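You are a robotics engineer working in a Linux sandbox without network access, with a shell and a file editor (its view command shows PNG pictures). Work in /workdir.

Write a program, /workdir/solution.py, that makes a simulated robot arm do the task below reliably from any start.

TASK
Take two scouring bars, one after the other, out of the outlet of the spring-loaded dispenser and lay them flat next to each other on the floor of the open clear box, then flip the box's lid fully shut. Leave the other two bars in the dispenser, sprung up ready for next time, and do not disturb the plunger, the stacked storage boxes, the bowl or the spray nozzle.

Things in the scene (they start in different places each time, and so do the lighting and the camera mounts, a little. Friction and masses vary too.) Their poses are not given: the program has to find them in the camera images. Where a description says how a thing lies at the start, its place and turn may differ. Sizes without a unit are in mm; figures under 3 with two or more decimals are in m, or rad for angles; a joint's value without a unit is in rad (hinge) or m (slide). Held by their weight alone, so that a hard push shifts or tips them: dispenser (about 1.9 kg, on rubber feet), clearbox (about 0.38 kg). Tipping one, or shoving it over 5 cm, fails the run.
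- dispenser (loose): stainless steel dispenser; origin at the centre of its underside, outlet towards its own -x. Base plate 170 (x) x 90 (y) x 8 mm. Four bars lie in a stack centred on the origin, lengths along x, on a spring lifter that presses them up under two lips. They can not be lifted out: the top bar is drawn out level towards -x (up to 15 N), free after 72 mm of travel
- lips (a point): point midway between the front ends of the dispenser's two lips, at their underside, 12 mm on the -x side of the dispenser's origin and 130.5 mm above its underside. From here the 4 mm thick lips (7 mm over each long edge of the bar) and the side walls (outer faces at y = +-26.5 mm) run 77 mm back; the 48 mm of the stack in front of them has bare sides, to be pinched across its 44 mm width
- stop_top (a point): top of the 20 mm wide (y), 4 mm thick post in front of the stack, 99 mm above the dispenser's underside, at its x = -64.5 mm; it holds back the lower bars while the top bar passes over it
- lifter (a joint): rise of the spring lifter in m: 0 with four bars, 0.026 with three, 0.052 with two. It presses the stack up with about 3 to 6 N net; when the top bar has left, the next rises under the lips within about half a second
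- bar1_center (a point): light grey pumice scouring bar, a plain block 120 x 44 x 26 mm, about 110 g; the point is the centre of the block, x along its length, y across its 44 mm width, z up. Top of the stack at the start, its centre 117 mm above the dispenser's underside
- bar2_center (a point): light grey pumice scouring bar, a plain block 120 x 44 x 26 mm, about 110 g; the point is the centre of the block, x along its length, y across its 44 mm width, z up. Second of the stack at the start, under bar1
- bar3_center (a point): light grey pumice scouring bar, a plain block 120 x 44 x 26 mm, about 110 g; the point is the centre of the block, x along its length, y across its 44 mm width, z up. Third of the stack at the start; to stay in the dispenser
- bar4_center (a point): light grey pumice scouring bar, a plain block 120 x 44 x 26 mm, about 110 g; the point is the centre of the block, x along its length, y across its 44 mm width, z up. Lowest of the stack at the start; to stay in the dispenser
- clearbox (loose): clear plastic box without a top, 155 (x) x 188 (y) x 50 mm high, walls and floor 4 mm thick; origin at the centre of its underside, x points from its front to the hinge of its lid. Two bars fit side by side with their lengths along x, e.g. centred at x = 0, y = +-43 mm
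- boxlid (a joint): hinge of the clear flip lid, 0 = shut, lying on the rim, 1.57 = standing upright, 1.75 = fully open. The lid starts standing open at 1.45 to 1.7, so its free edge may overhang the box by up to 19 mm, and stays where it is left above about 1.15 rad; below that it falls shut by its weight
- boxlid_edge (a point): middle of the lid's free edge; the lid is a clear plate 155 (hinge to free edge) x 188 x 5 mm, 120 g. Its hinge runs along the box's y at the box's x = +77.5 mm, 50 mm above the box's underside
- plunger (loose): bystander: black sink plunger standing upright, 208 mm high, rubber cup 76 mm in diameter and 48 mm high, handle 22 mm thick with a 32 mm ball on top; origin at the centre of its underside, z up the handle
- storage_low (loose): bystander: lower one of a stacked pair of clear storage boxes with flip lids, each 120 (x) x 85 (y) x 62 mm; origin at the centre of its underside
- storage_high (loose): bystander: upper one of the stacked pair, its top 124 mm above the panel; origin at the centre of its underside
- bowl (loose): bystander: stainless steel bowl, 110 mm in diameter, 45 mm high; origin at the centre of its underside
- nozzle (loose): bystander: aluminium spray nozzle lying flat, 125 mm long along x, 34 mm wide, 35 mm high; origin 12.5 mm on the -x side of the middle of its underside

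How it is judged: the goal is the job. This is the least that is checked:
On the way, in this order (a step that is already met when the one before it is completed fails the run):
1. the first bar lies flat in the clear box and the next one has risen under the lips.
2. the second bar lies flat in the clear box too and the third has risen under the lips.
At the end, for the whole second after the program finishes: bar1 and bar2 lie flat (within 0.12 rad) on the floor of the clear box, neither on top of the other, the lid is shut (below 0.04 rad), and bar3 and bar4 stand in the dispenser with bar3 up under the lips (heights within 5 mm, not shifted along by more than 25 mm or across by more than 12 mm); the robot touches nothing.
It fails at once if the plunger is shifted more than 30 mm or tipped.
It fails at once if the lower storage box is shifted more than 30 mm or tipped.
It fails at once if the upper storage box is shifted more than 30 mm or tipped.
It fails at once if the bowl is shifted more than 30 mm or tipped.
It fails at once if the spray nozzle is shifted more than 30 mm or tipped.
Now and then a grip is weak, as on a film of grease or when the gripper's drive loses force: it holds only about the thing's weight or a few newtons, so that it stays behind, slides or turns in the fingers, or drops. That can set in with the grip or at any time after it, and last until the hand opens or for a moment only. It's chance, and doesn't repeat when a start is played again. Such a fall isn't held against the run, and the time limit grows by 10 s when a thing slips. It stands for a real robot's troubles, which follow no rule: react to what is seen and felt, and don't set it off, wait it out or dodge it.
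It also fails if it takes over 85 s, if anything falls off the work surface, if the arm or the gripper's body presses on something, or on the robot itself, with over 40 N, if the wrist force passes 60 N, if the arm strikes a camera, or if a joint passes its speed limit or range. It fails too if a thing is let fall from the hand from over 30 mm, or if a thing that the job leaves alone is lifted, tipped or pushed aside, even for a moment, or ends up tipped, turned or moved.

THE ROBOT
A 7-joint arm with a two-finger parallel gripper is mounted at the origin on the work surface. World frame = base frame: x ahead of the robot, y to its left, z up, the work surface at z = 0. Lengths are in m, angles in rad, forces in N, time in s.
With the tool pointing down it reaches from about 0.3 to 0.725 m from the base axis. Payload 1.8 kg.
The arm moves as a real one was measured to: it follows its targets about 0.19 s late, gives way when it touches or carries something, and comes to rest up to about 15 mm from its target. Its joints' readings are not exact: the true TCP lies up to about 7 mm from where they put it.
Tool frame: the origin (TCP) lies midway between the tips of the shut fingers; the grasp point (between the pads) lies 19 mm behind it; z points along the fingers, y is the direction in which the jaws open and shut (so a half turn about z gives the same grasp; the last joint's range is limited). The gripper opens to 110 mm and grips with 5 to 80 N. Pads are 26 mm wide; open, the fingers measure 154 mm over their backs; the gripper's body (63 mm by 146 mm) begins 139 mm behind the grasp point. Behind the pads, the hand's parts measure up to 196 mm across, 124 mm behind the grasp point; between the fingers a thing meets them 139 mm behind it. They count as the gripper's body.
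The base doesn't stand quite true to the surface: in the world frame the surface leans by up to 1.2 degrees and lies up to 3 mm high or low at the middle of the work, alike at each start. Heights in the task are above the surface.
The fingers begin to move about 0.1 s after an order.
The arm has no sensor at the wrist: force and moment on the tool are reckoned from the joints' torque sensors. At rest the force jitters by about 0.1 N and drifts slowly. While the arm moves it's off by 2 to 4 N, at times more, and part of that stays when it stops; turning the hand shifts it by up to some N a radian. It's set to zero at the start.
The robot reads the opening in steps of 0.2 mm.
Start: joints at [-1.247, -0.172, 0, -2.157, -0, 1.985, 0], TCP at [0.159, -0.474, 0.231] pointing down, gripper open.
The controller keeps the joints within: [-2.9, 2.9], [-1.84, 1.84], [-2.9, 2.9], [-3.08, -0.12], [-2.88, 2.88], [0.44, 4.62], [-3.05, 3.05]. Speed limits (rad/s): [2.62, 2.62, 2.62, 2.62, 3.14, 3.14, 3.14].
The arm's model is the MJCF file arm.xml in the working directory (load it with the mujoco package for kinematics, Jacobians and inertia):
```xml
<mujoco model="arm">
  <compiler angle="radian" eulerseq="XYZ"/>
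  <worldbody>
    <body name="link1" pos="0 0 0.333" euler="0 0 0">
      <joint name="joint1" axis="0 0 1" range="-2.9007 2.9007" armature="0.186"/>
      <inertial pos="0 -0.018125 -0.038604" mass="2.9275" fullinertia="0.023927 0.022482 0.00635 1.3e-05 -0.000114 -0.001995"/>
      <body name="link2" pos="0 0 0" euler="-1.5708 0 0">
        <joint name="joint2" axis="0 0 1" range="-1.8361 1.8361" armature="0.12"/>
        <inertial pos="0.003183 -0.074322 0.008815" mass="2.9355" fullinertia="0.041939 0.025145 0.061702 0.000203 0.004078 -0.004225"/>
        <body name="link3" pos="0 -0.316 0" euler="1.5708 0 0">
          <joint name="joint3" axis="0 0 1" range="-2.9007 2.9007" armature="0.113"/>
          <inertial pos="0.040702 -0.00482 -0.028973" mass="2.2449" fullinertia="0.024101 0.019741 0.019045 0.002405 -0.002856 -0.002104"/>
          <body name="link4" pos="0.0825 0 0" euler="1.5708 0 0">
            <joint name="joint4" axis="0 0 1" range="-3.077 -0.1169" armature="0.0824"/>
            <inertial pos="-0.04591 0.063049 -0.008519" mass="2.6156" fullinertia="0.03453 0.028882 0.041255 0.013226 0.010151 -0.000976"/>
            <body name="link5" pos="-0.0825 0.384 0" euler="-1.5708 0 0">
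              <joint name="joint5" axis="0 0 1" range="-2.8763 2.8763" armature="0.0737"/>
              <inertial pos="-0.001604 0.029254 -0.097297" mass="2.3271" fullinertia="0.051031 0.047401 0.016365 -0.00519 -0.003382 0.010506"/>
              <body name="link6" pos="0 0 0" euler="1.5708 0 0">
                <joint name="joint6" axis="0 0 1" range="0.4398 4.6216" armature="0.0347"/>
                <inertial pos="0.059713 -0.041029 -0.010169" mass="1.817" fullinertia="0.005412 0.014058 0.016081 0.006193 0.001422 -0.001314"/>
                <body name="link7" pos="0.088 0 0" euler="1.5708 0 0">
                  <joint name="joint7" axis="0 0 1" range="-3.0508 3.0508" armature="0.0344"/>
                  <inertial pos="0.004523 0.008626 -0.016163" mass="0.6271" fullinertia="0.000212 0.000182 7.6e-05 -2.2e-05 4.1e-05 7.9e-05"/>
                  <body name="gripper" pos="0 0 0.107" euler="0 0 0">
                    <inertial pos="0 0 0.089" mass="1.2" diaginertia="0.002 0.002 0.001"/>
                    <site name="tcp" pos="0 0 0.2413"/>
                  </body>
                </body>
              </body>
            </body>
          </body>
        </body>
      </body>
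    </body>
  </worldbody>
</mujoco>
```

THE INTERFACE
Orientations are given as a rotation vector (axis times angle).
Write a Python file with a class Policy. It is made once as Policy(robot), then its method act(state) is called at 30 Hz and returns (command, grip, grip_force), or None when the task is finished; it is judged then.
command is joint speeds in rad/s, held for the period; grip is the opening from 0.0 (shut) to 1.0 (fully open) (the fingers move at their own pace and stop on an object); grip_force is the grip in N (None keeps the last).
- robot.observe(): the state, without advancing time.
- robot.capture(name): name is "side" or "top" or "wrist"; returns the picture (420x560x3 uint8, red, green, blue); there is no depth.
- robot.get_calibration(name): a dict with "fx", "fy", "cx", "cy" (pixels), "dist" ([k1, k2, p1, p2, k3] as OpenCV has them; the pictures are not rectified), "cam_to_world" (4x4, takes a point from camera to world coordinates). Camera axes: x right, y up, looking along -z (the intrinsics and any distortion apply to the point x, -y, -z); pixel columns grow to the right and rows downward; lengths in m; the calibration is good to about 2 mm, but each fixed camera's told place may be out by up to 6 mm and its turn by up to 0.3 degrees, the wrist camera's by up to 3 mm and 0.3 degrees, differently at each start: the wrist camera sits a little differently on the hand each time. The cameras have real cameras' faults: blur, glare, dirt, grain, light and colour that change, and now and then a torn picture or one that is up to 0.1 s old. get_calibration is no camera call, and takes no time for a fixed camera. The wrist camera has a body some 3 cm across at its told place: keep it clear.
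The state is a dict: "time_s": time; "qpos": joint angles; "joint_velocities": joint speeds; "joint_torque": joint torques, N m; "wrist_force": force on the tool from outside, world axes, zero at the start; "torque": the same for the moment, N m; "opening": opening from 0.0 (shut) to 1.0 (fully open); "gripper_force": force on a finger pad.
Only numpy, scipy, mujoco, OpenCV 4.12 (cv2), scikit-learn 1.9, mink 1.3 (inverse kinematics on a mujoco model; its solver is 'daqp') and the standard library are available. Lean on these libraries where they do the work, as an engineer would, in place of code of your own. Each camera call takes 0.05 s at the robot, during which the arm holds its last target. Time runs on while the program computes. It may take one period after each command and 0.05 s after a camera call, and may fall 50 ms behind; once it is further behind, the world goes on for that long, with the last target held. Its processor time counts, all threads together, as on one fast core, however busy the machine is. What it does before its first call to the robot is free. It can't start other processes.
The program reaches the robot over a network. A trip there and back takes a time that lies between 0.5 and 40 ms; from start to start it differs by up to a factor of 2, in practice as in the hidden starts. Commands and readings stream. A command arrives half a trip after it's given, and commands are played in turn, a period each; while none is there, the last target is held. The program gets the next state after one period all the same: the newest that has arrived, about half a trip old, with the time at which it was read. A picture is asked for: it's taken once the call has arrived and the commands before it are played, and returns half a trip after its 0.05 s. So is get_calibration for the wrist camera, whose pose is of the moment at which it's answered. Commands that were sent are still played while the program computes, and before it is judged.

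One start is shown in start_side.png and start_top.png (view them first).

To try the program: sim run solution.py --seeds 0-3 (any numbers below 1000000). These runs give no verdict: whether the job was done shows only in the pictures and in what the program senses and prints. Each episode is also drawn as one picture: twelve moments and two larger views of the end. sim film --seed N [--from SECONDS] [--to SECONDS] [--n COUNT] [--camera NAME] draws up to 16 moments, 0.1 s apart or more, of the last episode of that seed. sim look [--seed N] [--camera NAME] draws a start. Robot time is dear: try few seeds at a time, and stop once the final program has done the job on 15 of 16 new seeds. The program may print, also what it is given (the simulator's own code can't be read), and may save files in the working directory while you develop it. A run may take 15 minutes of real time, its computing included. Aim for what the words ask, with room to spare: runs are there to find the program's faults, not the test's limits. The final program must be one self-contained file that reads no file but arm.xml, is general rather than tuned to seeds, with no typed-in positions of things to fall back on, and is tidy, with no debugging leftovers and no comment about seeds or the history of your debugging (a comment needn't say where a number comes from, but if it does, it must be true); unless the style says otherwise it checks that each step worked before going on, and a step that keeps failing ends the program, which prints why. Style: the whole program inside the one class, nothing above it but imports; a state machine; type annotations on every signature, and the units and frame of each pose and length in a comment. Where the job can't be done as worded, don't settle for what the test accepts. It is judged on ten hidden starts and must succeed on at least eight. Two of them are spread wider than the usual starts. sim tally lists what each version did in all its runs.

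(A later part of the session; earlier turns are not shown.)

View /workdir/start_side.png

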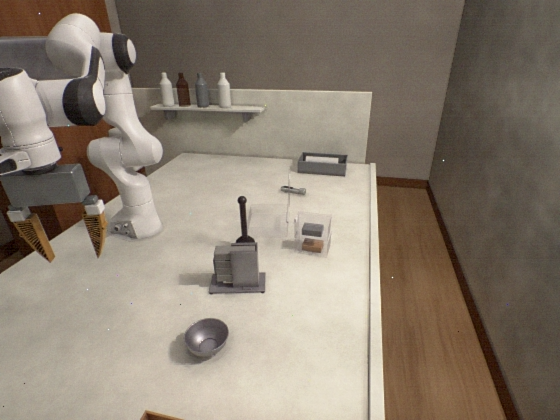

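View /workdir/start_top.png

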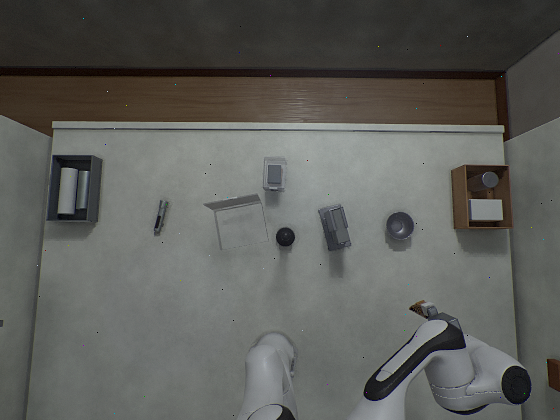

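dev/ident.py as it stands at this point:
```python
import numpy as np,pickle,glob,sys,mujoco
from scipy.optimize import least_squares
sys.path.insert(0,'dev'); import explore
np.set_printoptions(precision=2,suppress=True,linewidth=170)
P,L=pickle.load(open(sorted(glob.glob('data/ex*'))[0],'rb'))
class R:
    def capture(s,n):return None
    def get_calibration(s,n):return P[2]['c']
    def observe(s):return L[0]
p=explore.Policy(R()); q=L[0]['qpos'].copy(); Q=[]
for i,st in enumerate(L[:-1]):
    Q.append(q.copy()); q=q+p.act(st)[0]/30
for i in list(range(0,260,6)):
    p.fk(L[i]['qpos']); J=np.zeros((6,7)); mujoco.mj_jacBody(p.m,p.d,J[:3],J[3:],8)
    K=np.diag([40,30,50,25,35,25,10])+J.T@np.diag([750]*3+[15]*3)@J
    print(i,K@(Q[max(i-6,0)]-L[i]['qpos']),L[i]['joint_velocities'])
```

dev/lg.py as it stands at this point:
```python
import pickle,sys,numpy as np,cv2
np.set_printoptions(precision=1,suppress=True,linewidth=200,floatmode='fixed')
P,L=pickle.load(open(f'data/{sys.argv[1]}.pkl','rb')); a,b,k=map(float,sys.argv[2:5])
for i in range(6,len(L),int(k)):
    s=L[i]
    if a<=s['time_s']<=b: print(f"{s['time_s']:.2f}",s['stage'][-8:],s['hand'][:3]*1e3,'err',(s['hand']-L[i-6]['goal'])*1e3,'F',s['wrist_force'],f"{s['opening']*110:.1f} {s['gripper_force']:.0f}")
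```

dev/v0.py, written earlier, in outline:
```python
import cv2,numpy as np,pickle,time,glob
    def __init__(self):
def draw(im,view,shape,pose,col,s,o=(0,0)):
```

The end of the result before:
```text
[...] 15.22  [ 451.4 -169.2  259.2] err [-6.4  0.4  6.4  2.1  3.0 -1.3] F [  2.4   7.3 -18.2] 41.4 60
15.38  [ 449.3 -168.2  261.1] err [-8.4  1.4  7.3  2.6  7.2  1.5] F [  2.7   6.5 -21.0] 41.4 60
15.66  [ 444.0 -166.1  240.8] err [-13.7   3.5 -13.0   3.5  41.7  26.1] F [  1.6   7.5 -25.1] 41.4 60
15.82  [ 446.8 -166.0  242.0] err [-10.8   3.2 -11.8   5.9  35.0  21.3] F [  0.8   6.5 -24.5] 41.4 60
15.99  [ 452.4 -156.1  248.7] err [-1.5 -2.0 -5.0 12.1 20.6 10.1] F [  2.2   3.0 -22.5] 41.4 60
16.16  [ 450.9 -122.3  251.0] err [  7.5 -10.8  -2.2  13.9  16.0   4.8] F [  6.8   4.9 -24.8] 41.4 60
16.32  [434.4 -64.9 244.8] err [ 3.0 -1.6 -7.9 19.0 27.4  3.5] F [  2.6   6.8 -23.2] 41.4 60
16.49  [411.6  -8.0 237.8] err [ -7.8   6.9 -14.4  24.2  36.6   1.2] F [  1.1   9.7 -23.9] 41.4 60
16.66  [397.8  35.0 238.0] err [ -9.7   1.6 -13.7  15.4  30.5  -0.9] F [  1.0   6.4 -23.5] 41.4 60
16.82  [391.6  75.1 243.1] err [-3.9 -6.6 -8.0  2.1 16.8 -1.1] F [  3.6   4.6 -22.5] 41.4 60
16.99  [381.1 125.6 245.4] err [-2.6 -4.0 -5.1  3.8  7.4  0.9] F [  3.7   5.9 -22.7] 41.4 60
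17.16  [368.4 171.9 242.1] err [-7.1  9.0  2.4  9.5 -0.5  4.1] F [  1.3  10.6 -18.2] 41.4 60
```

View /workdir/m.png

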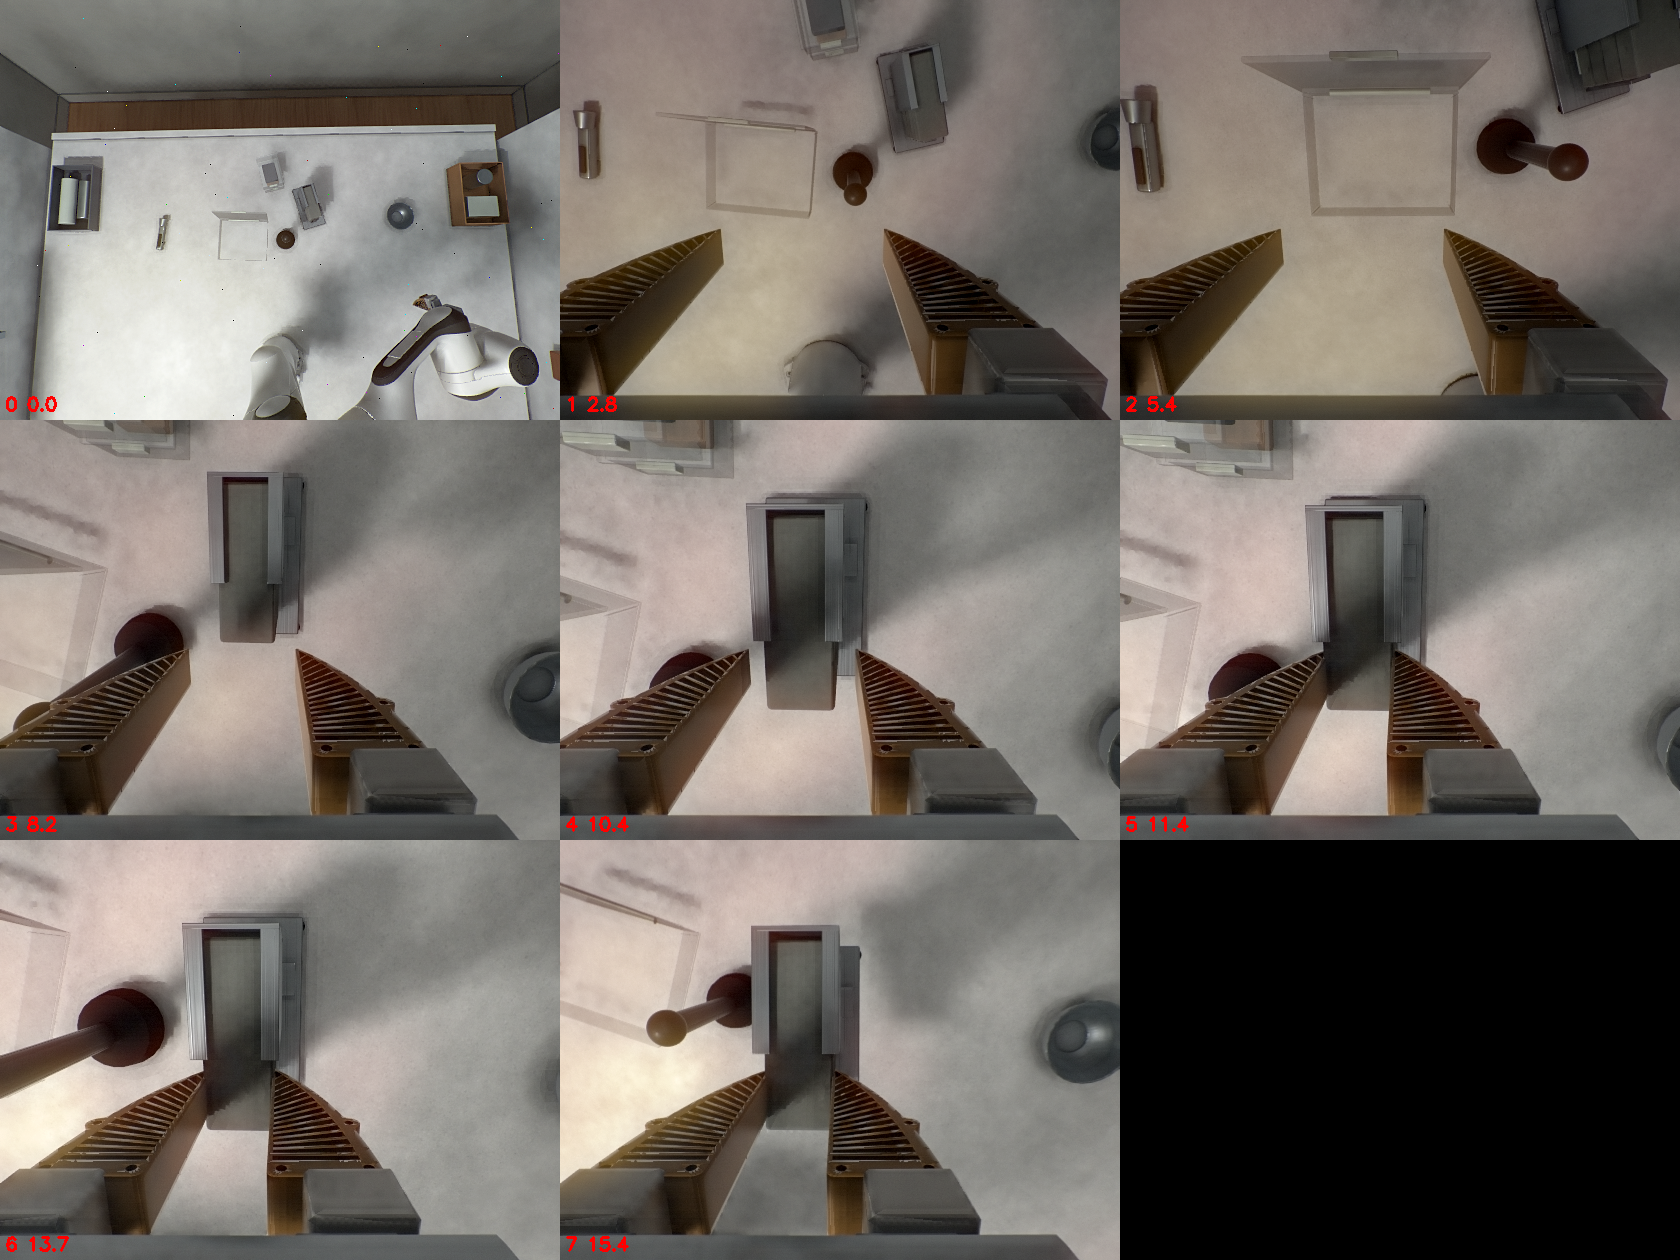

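```bash
cd /workdir; cat > dev/ident.py <<'E'
import numpy as np,pickle,mujoco
np.set_printoptions(precision=2,suppress=True,linewidth=170)
m=mujoco.MjModel.from_xml_path('arm.xml');d=mujoco.MjData(m)
for delay in (0,.02,.04,.06,.08,.1,.13):
  A=[];B=[];Jn=[]
  for f in ('a_0','a_1'):
    P,L=pickle.load(open(f'data/{f}.pkl','rb'))
    t=np.array([s['time_s'] for s in L]);T=np.array([s['target'] for s in L]);V=np.array([s['joint_velocities'] for s in L])
    acc=np.gradient(V,t,axis=0)
    for i in range(10,len(L)-2):
        if t[i+1]-t[i-6]>.26: continue
        s=L[i];q=s['qpos'];v=V[i]
        e=np.array([np.interp(t[i]-delay,t[1:],T[:-1,j]) for j in range(7)])-q
        d.qpos[:]=q;d.qvel[:]=0;mujoco.mj_forward(m,d);J=np.zeros((6,7));mujoco.mj_jacBody(m,d,J[:3],J[3:],8)
        y=s['joint_torque']-d.qfrc_bias
        Kt=J[:3].T@J[:3];Kr=J[3:].T@J[3:]
        X=np.c_[np.diag(e),Kt@e,Kr@e,-np.diag(v),-Kt@v,-Kr@v,-np.diag(np.sign(v)),np.eye(7),-np.diag(acc[i])]
        for j in range(7):
            if abs(v[j])>.025: A.append(X[j]);B.append(y[j]);Jn.append(j)
  A=np.array(A);B=np.array(B);Jn=np.array(Jn);x=np.linalg.lstsq(A,B,rcond=None)[0];r=A@x-B
  print(delay,r.std(),np.array([r[Jn==j].std() for j in range(7)]),'\n K',x[:9],'\n D',x[9:18],'\n f',x[18:25],'b',x[25:32],'I',x[32:])
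E
python dev/ident.py; python dev/lg.py a_0 12.3 15 3
cat > dev/t.py <<'E'
from v0 import *
np.set_printoptions(precision=4,suppress=True)
out=[]
for f,g in (('a_0',[.463,.118,0,-.3,0,0,0]),('a_1',[.572,-.139,0,.26,0,0,0])):
  Pi,L=pickle.load(open(f'data/{f}.pkl','rb'))
  for i in (1,3,4,5):
    v=P.make_view(Pi[i]['ims'],Pi[i]['c'],True)
    for k in range(2):
        p,s=P.fit(D,np.array(g),[.005,.005,.004,.03,.01*k,.01*k,0],[v]); print(f,i,p,round(s,2),Pi[i]['hand'][2]-p[2])
    if i in (3,4): im=img(v,3); draw(im,v,D,p,(0,0,255),3); out.append(im[100:950,500:1000])
cv2.imwrite('m.png',np.hstack(out))
E
python dev/t.py
```

View /workdir/m.png

```text
0 1.6731272731021036 [2.63 1.25 2.44 1.77 0.21 1.08 0.26] 
 K [-17.45  25.52 130.56  30.04 -80.84  10.94  -2.07 298.63  21.44] 
 D [ -0.43   9.12 -18.24   8.58   8.68   1.04  -0.    37.82   3.77] 
 f [-1.4  -0.54  1.11  0.07 -0.94 -0.18 -0.09] b [-1.17 -1.6  -1.19  1.78 -0.16  0.7   0.54] I [-0.02  0.75  2.42  1.11 -0.93 -0.09 -0.05]
0.02 1.6021153938329418 [2.6  1.05 2.42 1.65 0.18 1.06 0.21] 
 K [ -3.11  29.03 121.07  32.26 -67.42  12.65  -2.91 325.09  19.53] 
 D [  2.22   9.47 -12.33   8.82   7.32   1.23  -0.14  39.14   3.05] 
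 f [-1.14 -0.37  0.93  0.15 -0.8  -0.16 -0.16] b [-1.17 -1.41 -1.17  1.67 -0.13  0.74  0.52] I [ 0.2   0.71  2.05  0.98 -0.81 -0.07 -0.09]
0.04 1.5427464583408774 [2.57 0.84 2.41 1.56 0.15 1.05 0.18] 
 K [ 16.25  31.72 109.97  32.89 -53.25  14.14  -4.67 350.93  17.45] 
 D [ 5.23  9.54 -6.75  8.64  5.85  1.37 -0.41 39.55  2.36] 
 f [-0.82 -0.22  0.73  0.19 -0.64 -0.16 -0.24] b [-1.17 -1.23 -1.15  1.58 -0.09  0.78  0.5 ] I [ 0.37  0.6   1.63  0.78 -0.71 -0.06 -0.12]
0.06 1.5027675051073612 [2.55 0.66 2.4  1.5  0.13 1.04 0.15] 
 K [ 35.41  32.8   96.82  31.36 -40.62  15.39  -6.85 374.22  15.7 ] 
 D [ 7.5   9.18 -2.39  7.89  4.47  1.42 -0.68 38.73  1.81] 
 f [-0.53 -0.12  0.53  0.18 -0.49 -0.15 -0.32] b [-1.16 -1.1  -1.13  1.52 -0.05  0.82  0.49] I [ 0.38  0.41  1.13  0.51 -0.62 -0.05 -0.14]
0.08 1.4867158367086182 [2.54 0.54 2.42 1.48 0.12 1.04 0.14] 
 K [ 48.86  32.45  81.73  28.25 -30.19  16.34  -8.51 392.91  14.5 ] 
 D [ 8.27  8.49  0.72  6.78  3.25  1.36 -0.8  36.46  1.41] 
 f [-0.32 -0.08  0.34  0.14 -0.35 -0.15 -0.38] b [-1.13 -1.02 -1.12  1.49 -0.02  0.85  0.47] I [ 0.23  0.16  0.6   0.22 -0.56 -0.05 -0.15]
0.1 1.4937966358674588 [2.55 0.53 2.45 1.48 0.12 1.04 0.13] 
 K [ 54.03  31.62  65.7   24.77 -22.1   17.03  -9.3  405.33  13.85] 
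 D [ 7.57  7.73  3.12  5.64  2.22  1.22 -0.75 32.68  1.12] 
 f [-0.23 -0.06  0.16  0.08 -0.24 -0.14 -0.41] b [-1.08 -0.98 -1.12  1.48  0.    0.87  0.46] I [-0.08 -0.12  0.05 -0.06 -0.52 -0.06 -0.14]
0.13 1.5341528418281745 [2.59 0.67 2.52 1.53 0.12 1.06 0.13] 
 K [ 54.65  31.39  49.13  21.93 -17.7   17.47  -9.9  407.08  14.06] 
 D [ 5.74  6.85  4.96  4.47  1.72  0.83 -0.57 23.15  0.84] 
 f [-0.19 -0.08 -0.    0.01 -0.16 -0.12 -0.42] b [-1.01 -0.98 -1.13  1.52  0.02  0.88  0.44] I [-0.54 -0.52 -0.67 -0.41 -0.49 -0.07 -0.12]
12.30  [430.0 129.2 111.0] err [ 1.5  0.2 -1.6  0.8 -4.1  2.4] F [-5.0 -1.5 -2.8] 41.4 60
12.40  [430.0 129.2 111.0] err [ 1.6  0.2 -1.6  0.8 -4.2  2.4] F [-5.0 -1.5 -2.7] 41.4 60
12.61  [430.0 129.2 111.0] err [ 1.6  0.2 -1.6  0.8 -4.2  2.4] F [-4.9 -1.6 -3.0] 41.4 60
12.71  [430.0 129.2 111.0] err [ 1.6  0.3 -1.6  0.8 -4.2  2.5] F [-4.8 -1.5 -3.1] 41.4 60
12.81  [430.1 129.2 111.1] err [ 1.7  0.2 -1.5  0.8 -4.3  2.5] F [-4.8 -1.2 -4.4] 41.4 60
12.91  [430.1 129.4 111.2] err [ 2.8  0.1 -1.5  1.2 -4.4  2.6] F [-3.8 -4.1 -6.8] 41.4 60
13.01  [430.0 129.5 111.2] err [ 6.0 -0.8 -1.4  1.8 -4.5  2.4] F [-2.0 -5.9 -8.6] 41.4 60
13.11  [429.3 130.1 111.2] err [10.4 -1.8 -1.5  3.8 -4.7  1.9] F [-1.0 -5.6 -9.3] 41.4 60
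13.21  [425.8 132.4 111.1] err [12.6 -1.3 -1.5  3.8 -4.4  1.5] F [ 0.1 -7.1 -9.4] 41.4 60
13.31  [418.8 135.9 111.0] err [11.4  0.5 -1.6  2.9 -3.8  1.0] F [-1.2 -5.4 -9.1] 41.4 60
13.41  [409.7 140.0 111.0] err [ 8.0  2.7 -1.7  4.9 -3.2  0.6] F [-1.8 -3.2 -8.9] 41.4 60
13.51  [400.6 143.0 110.9] err [ 4.7  4.0 -1.7  8.5 -2.4  0.0] F [-0.9 -2.7 -9.0] 41.4 60
13.61  [392.8 144.5 110.9] err [ 2.5  3.8 -1.8 10.6 -0.8 -1.2] F [-1.0 -2.3 -9.2] 41.4 60
13.71  [386.3 145.0 110.9] err [ 1.8  2.5 -1.8 10.3  1.1 -2.7] F [-0.2 -2.1 -9.9] 41.4 60
13.81  [380.4 145.2 110.8] err [ 1.7  0.9 -1.9  7.9  3.1 -4.3] F [-1.7 -1.8 -7.7] 41.4 60
13.91  [374.3 145.7 110.9] err [ 1.3 -0.4 -1.8  5.1  4.8 -5.7] F [-0.5 -2.7 -9.2] 41.4 60
14.01  [368.3 146.7 110.8] err [ 1.0 -1.1 -1.8  2.7  4.8 -5.8] F [ 0.6 -2.8 -9.2] 41.4 60
14.11  [361.8 148.1 110.8] err [ 0.2 -1.5 -1.9  1.5  5.0 -6.2] F [-0.8 -3.1 -7.1] 41.4 60
14.21  [355.1 149.8 110.8] err [-1.0 -1.6 -1.8  1.2  5.5 -6.8] F [-0.8 -3.0 -7.4] 41.4 60
14.31  [349.2 151.3 110.9] err [-2.8 -1.3 -1.7  1.5  5.8 -7.2] F [-1.5 -2.8 -6.3] 41.4 60
14.41  [345.1 152.4 111.1] err [-5.3 -0.7 -1.6  2.2  5.8 -7.2] F [-1.2 -3.4 -6.0] 41.4 60
14.51  [343.3 152.8 111.2] err [-6.8 -0.4 -1.4  2.9  5.1 -6.6] F [-1.4 -2.6 -6.5] 41.4 60
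14.61  [343.4 152.8 111.4] err [-6.8 -0.4 -1.3  2.9  4.8 -6.4] F [-1.9 -2.6 -6.8] 41.4 60
14.82  [343.4 152.7 111.4] err [-6.7 -0.4 -1.3  2.7  4.9 -6.3] F [-2.1 -1.5 -7.2] 41.4 60
14.93  [343.4 152.7 111.4] err [-6.7 -0.5 -1.3  2.6  4.8 -6.3] F [-2.1 -1.5 -7.3] 41.4 60
a_0 1 [ 0.4673  0.1183  0.0015 -0.2985  0.      0.      0.    ] 1.23 0.41638097639043636
a_0 1 [ 0.4675  0.1181  0.0014 -0.2988 -0.0029 -0.0015  0.    ] 1.23 0.41645902555668807
a_0 3 [ 0.4632  0.1183 -0.0009 -0.3     0.      0.      0.    ] 1.21 0.1758423959340298
a_0 3 [ 0.4656  0.1141  0.0044 -0.3073 -0.0318 -0.0227  0.    ] 1.7 0.1705377232211916
a_0 4 [ 0.4639  0.1197  0.0047 -0.2986  0.      0.      0.    ] 1.22 0.10449943098964744
a_0 4 [ 0.4644  0.1198  0.0044 -0.2976 -0.0029  0.0022  0.    ] 1.18 0.10479508104258035
a_0 5 [ 0.4642  0.1195  0.0031 -0.2991  0.      0.      0.    ] 1.1 0.10796580646905861
a_0 5 [ 0.4639  0.1191  0.0024 -0.3024 -0.0095 -0.0047  0.    ] 1.16 0.10864359442145123
a_1 1 [ 0.5722 -0.1398  0.0054  0.2467  0.      0.      0.    ] 1.07 0.41245254274831905
a_1 1 [ 0.5723 -0.14    0.003   0.2465 -0.002   0.0028  0.    ] 1.05 0.41488082946236887
a_1 3 [ 0.5718 -0.1391  0.0038  0.2606  0.      0.      0.    ] 1.24 0.16772140758387982
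a_1 3 [ 0.5727 -0.1412  0.0043  0.2638 -0.0061 -0.0162  0.    ] 1.26 0.16717474773689342
a_1 4 [ 0.5714 -0.1382  0.0058  0.2579  0.      0.      0.    ] 1.03 0.10526670046853705
a_1 4 [ 0.5729 -0.138   0.0056  0.2532 -0.0065 -0.003   0.    ] 1.04 0.10552239590498105
a_1 5 [ 0.5705 -0.1384  0.0074  0.2571  0.      0.      0.    ] 1.09 0.10484212284557992
a_1 5 [ 0.5711 -0.1404  0.0077  0.2589  0.0009 -0.0153  0.    ] 0.92 0.10461206483438669
```

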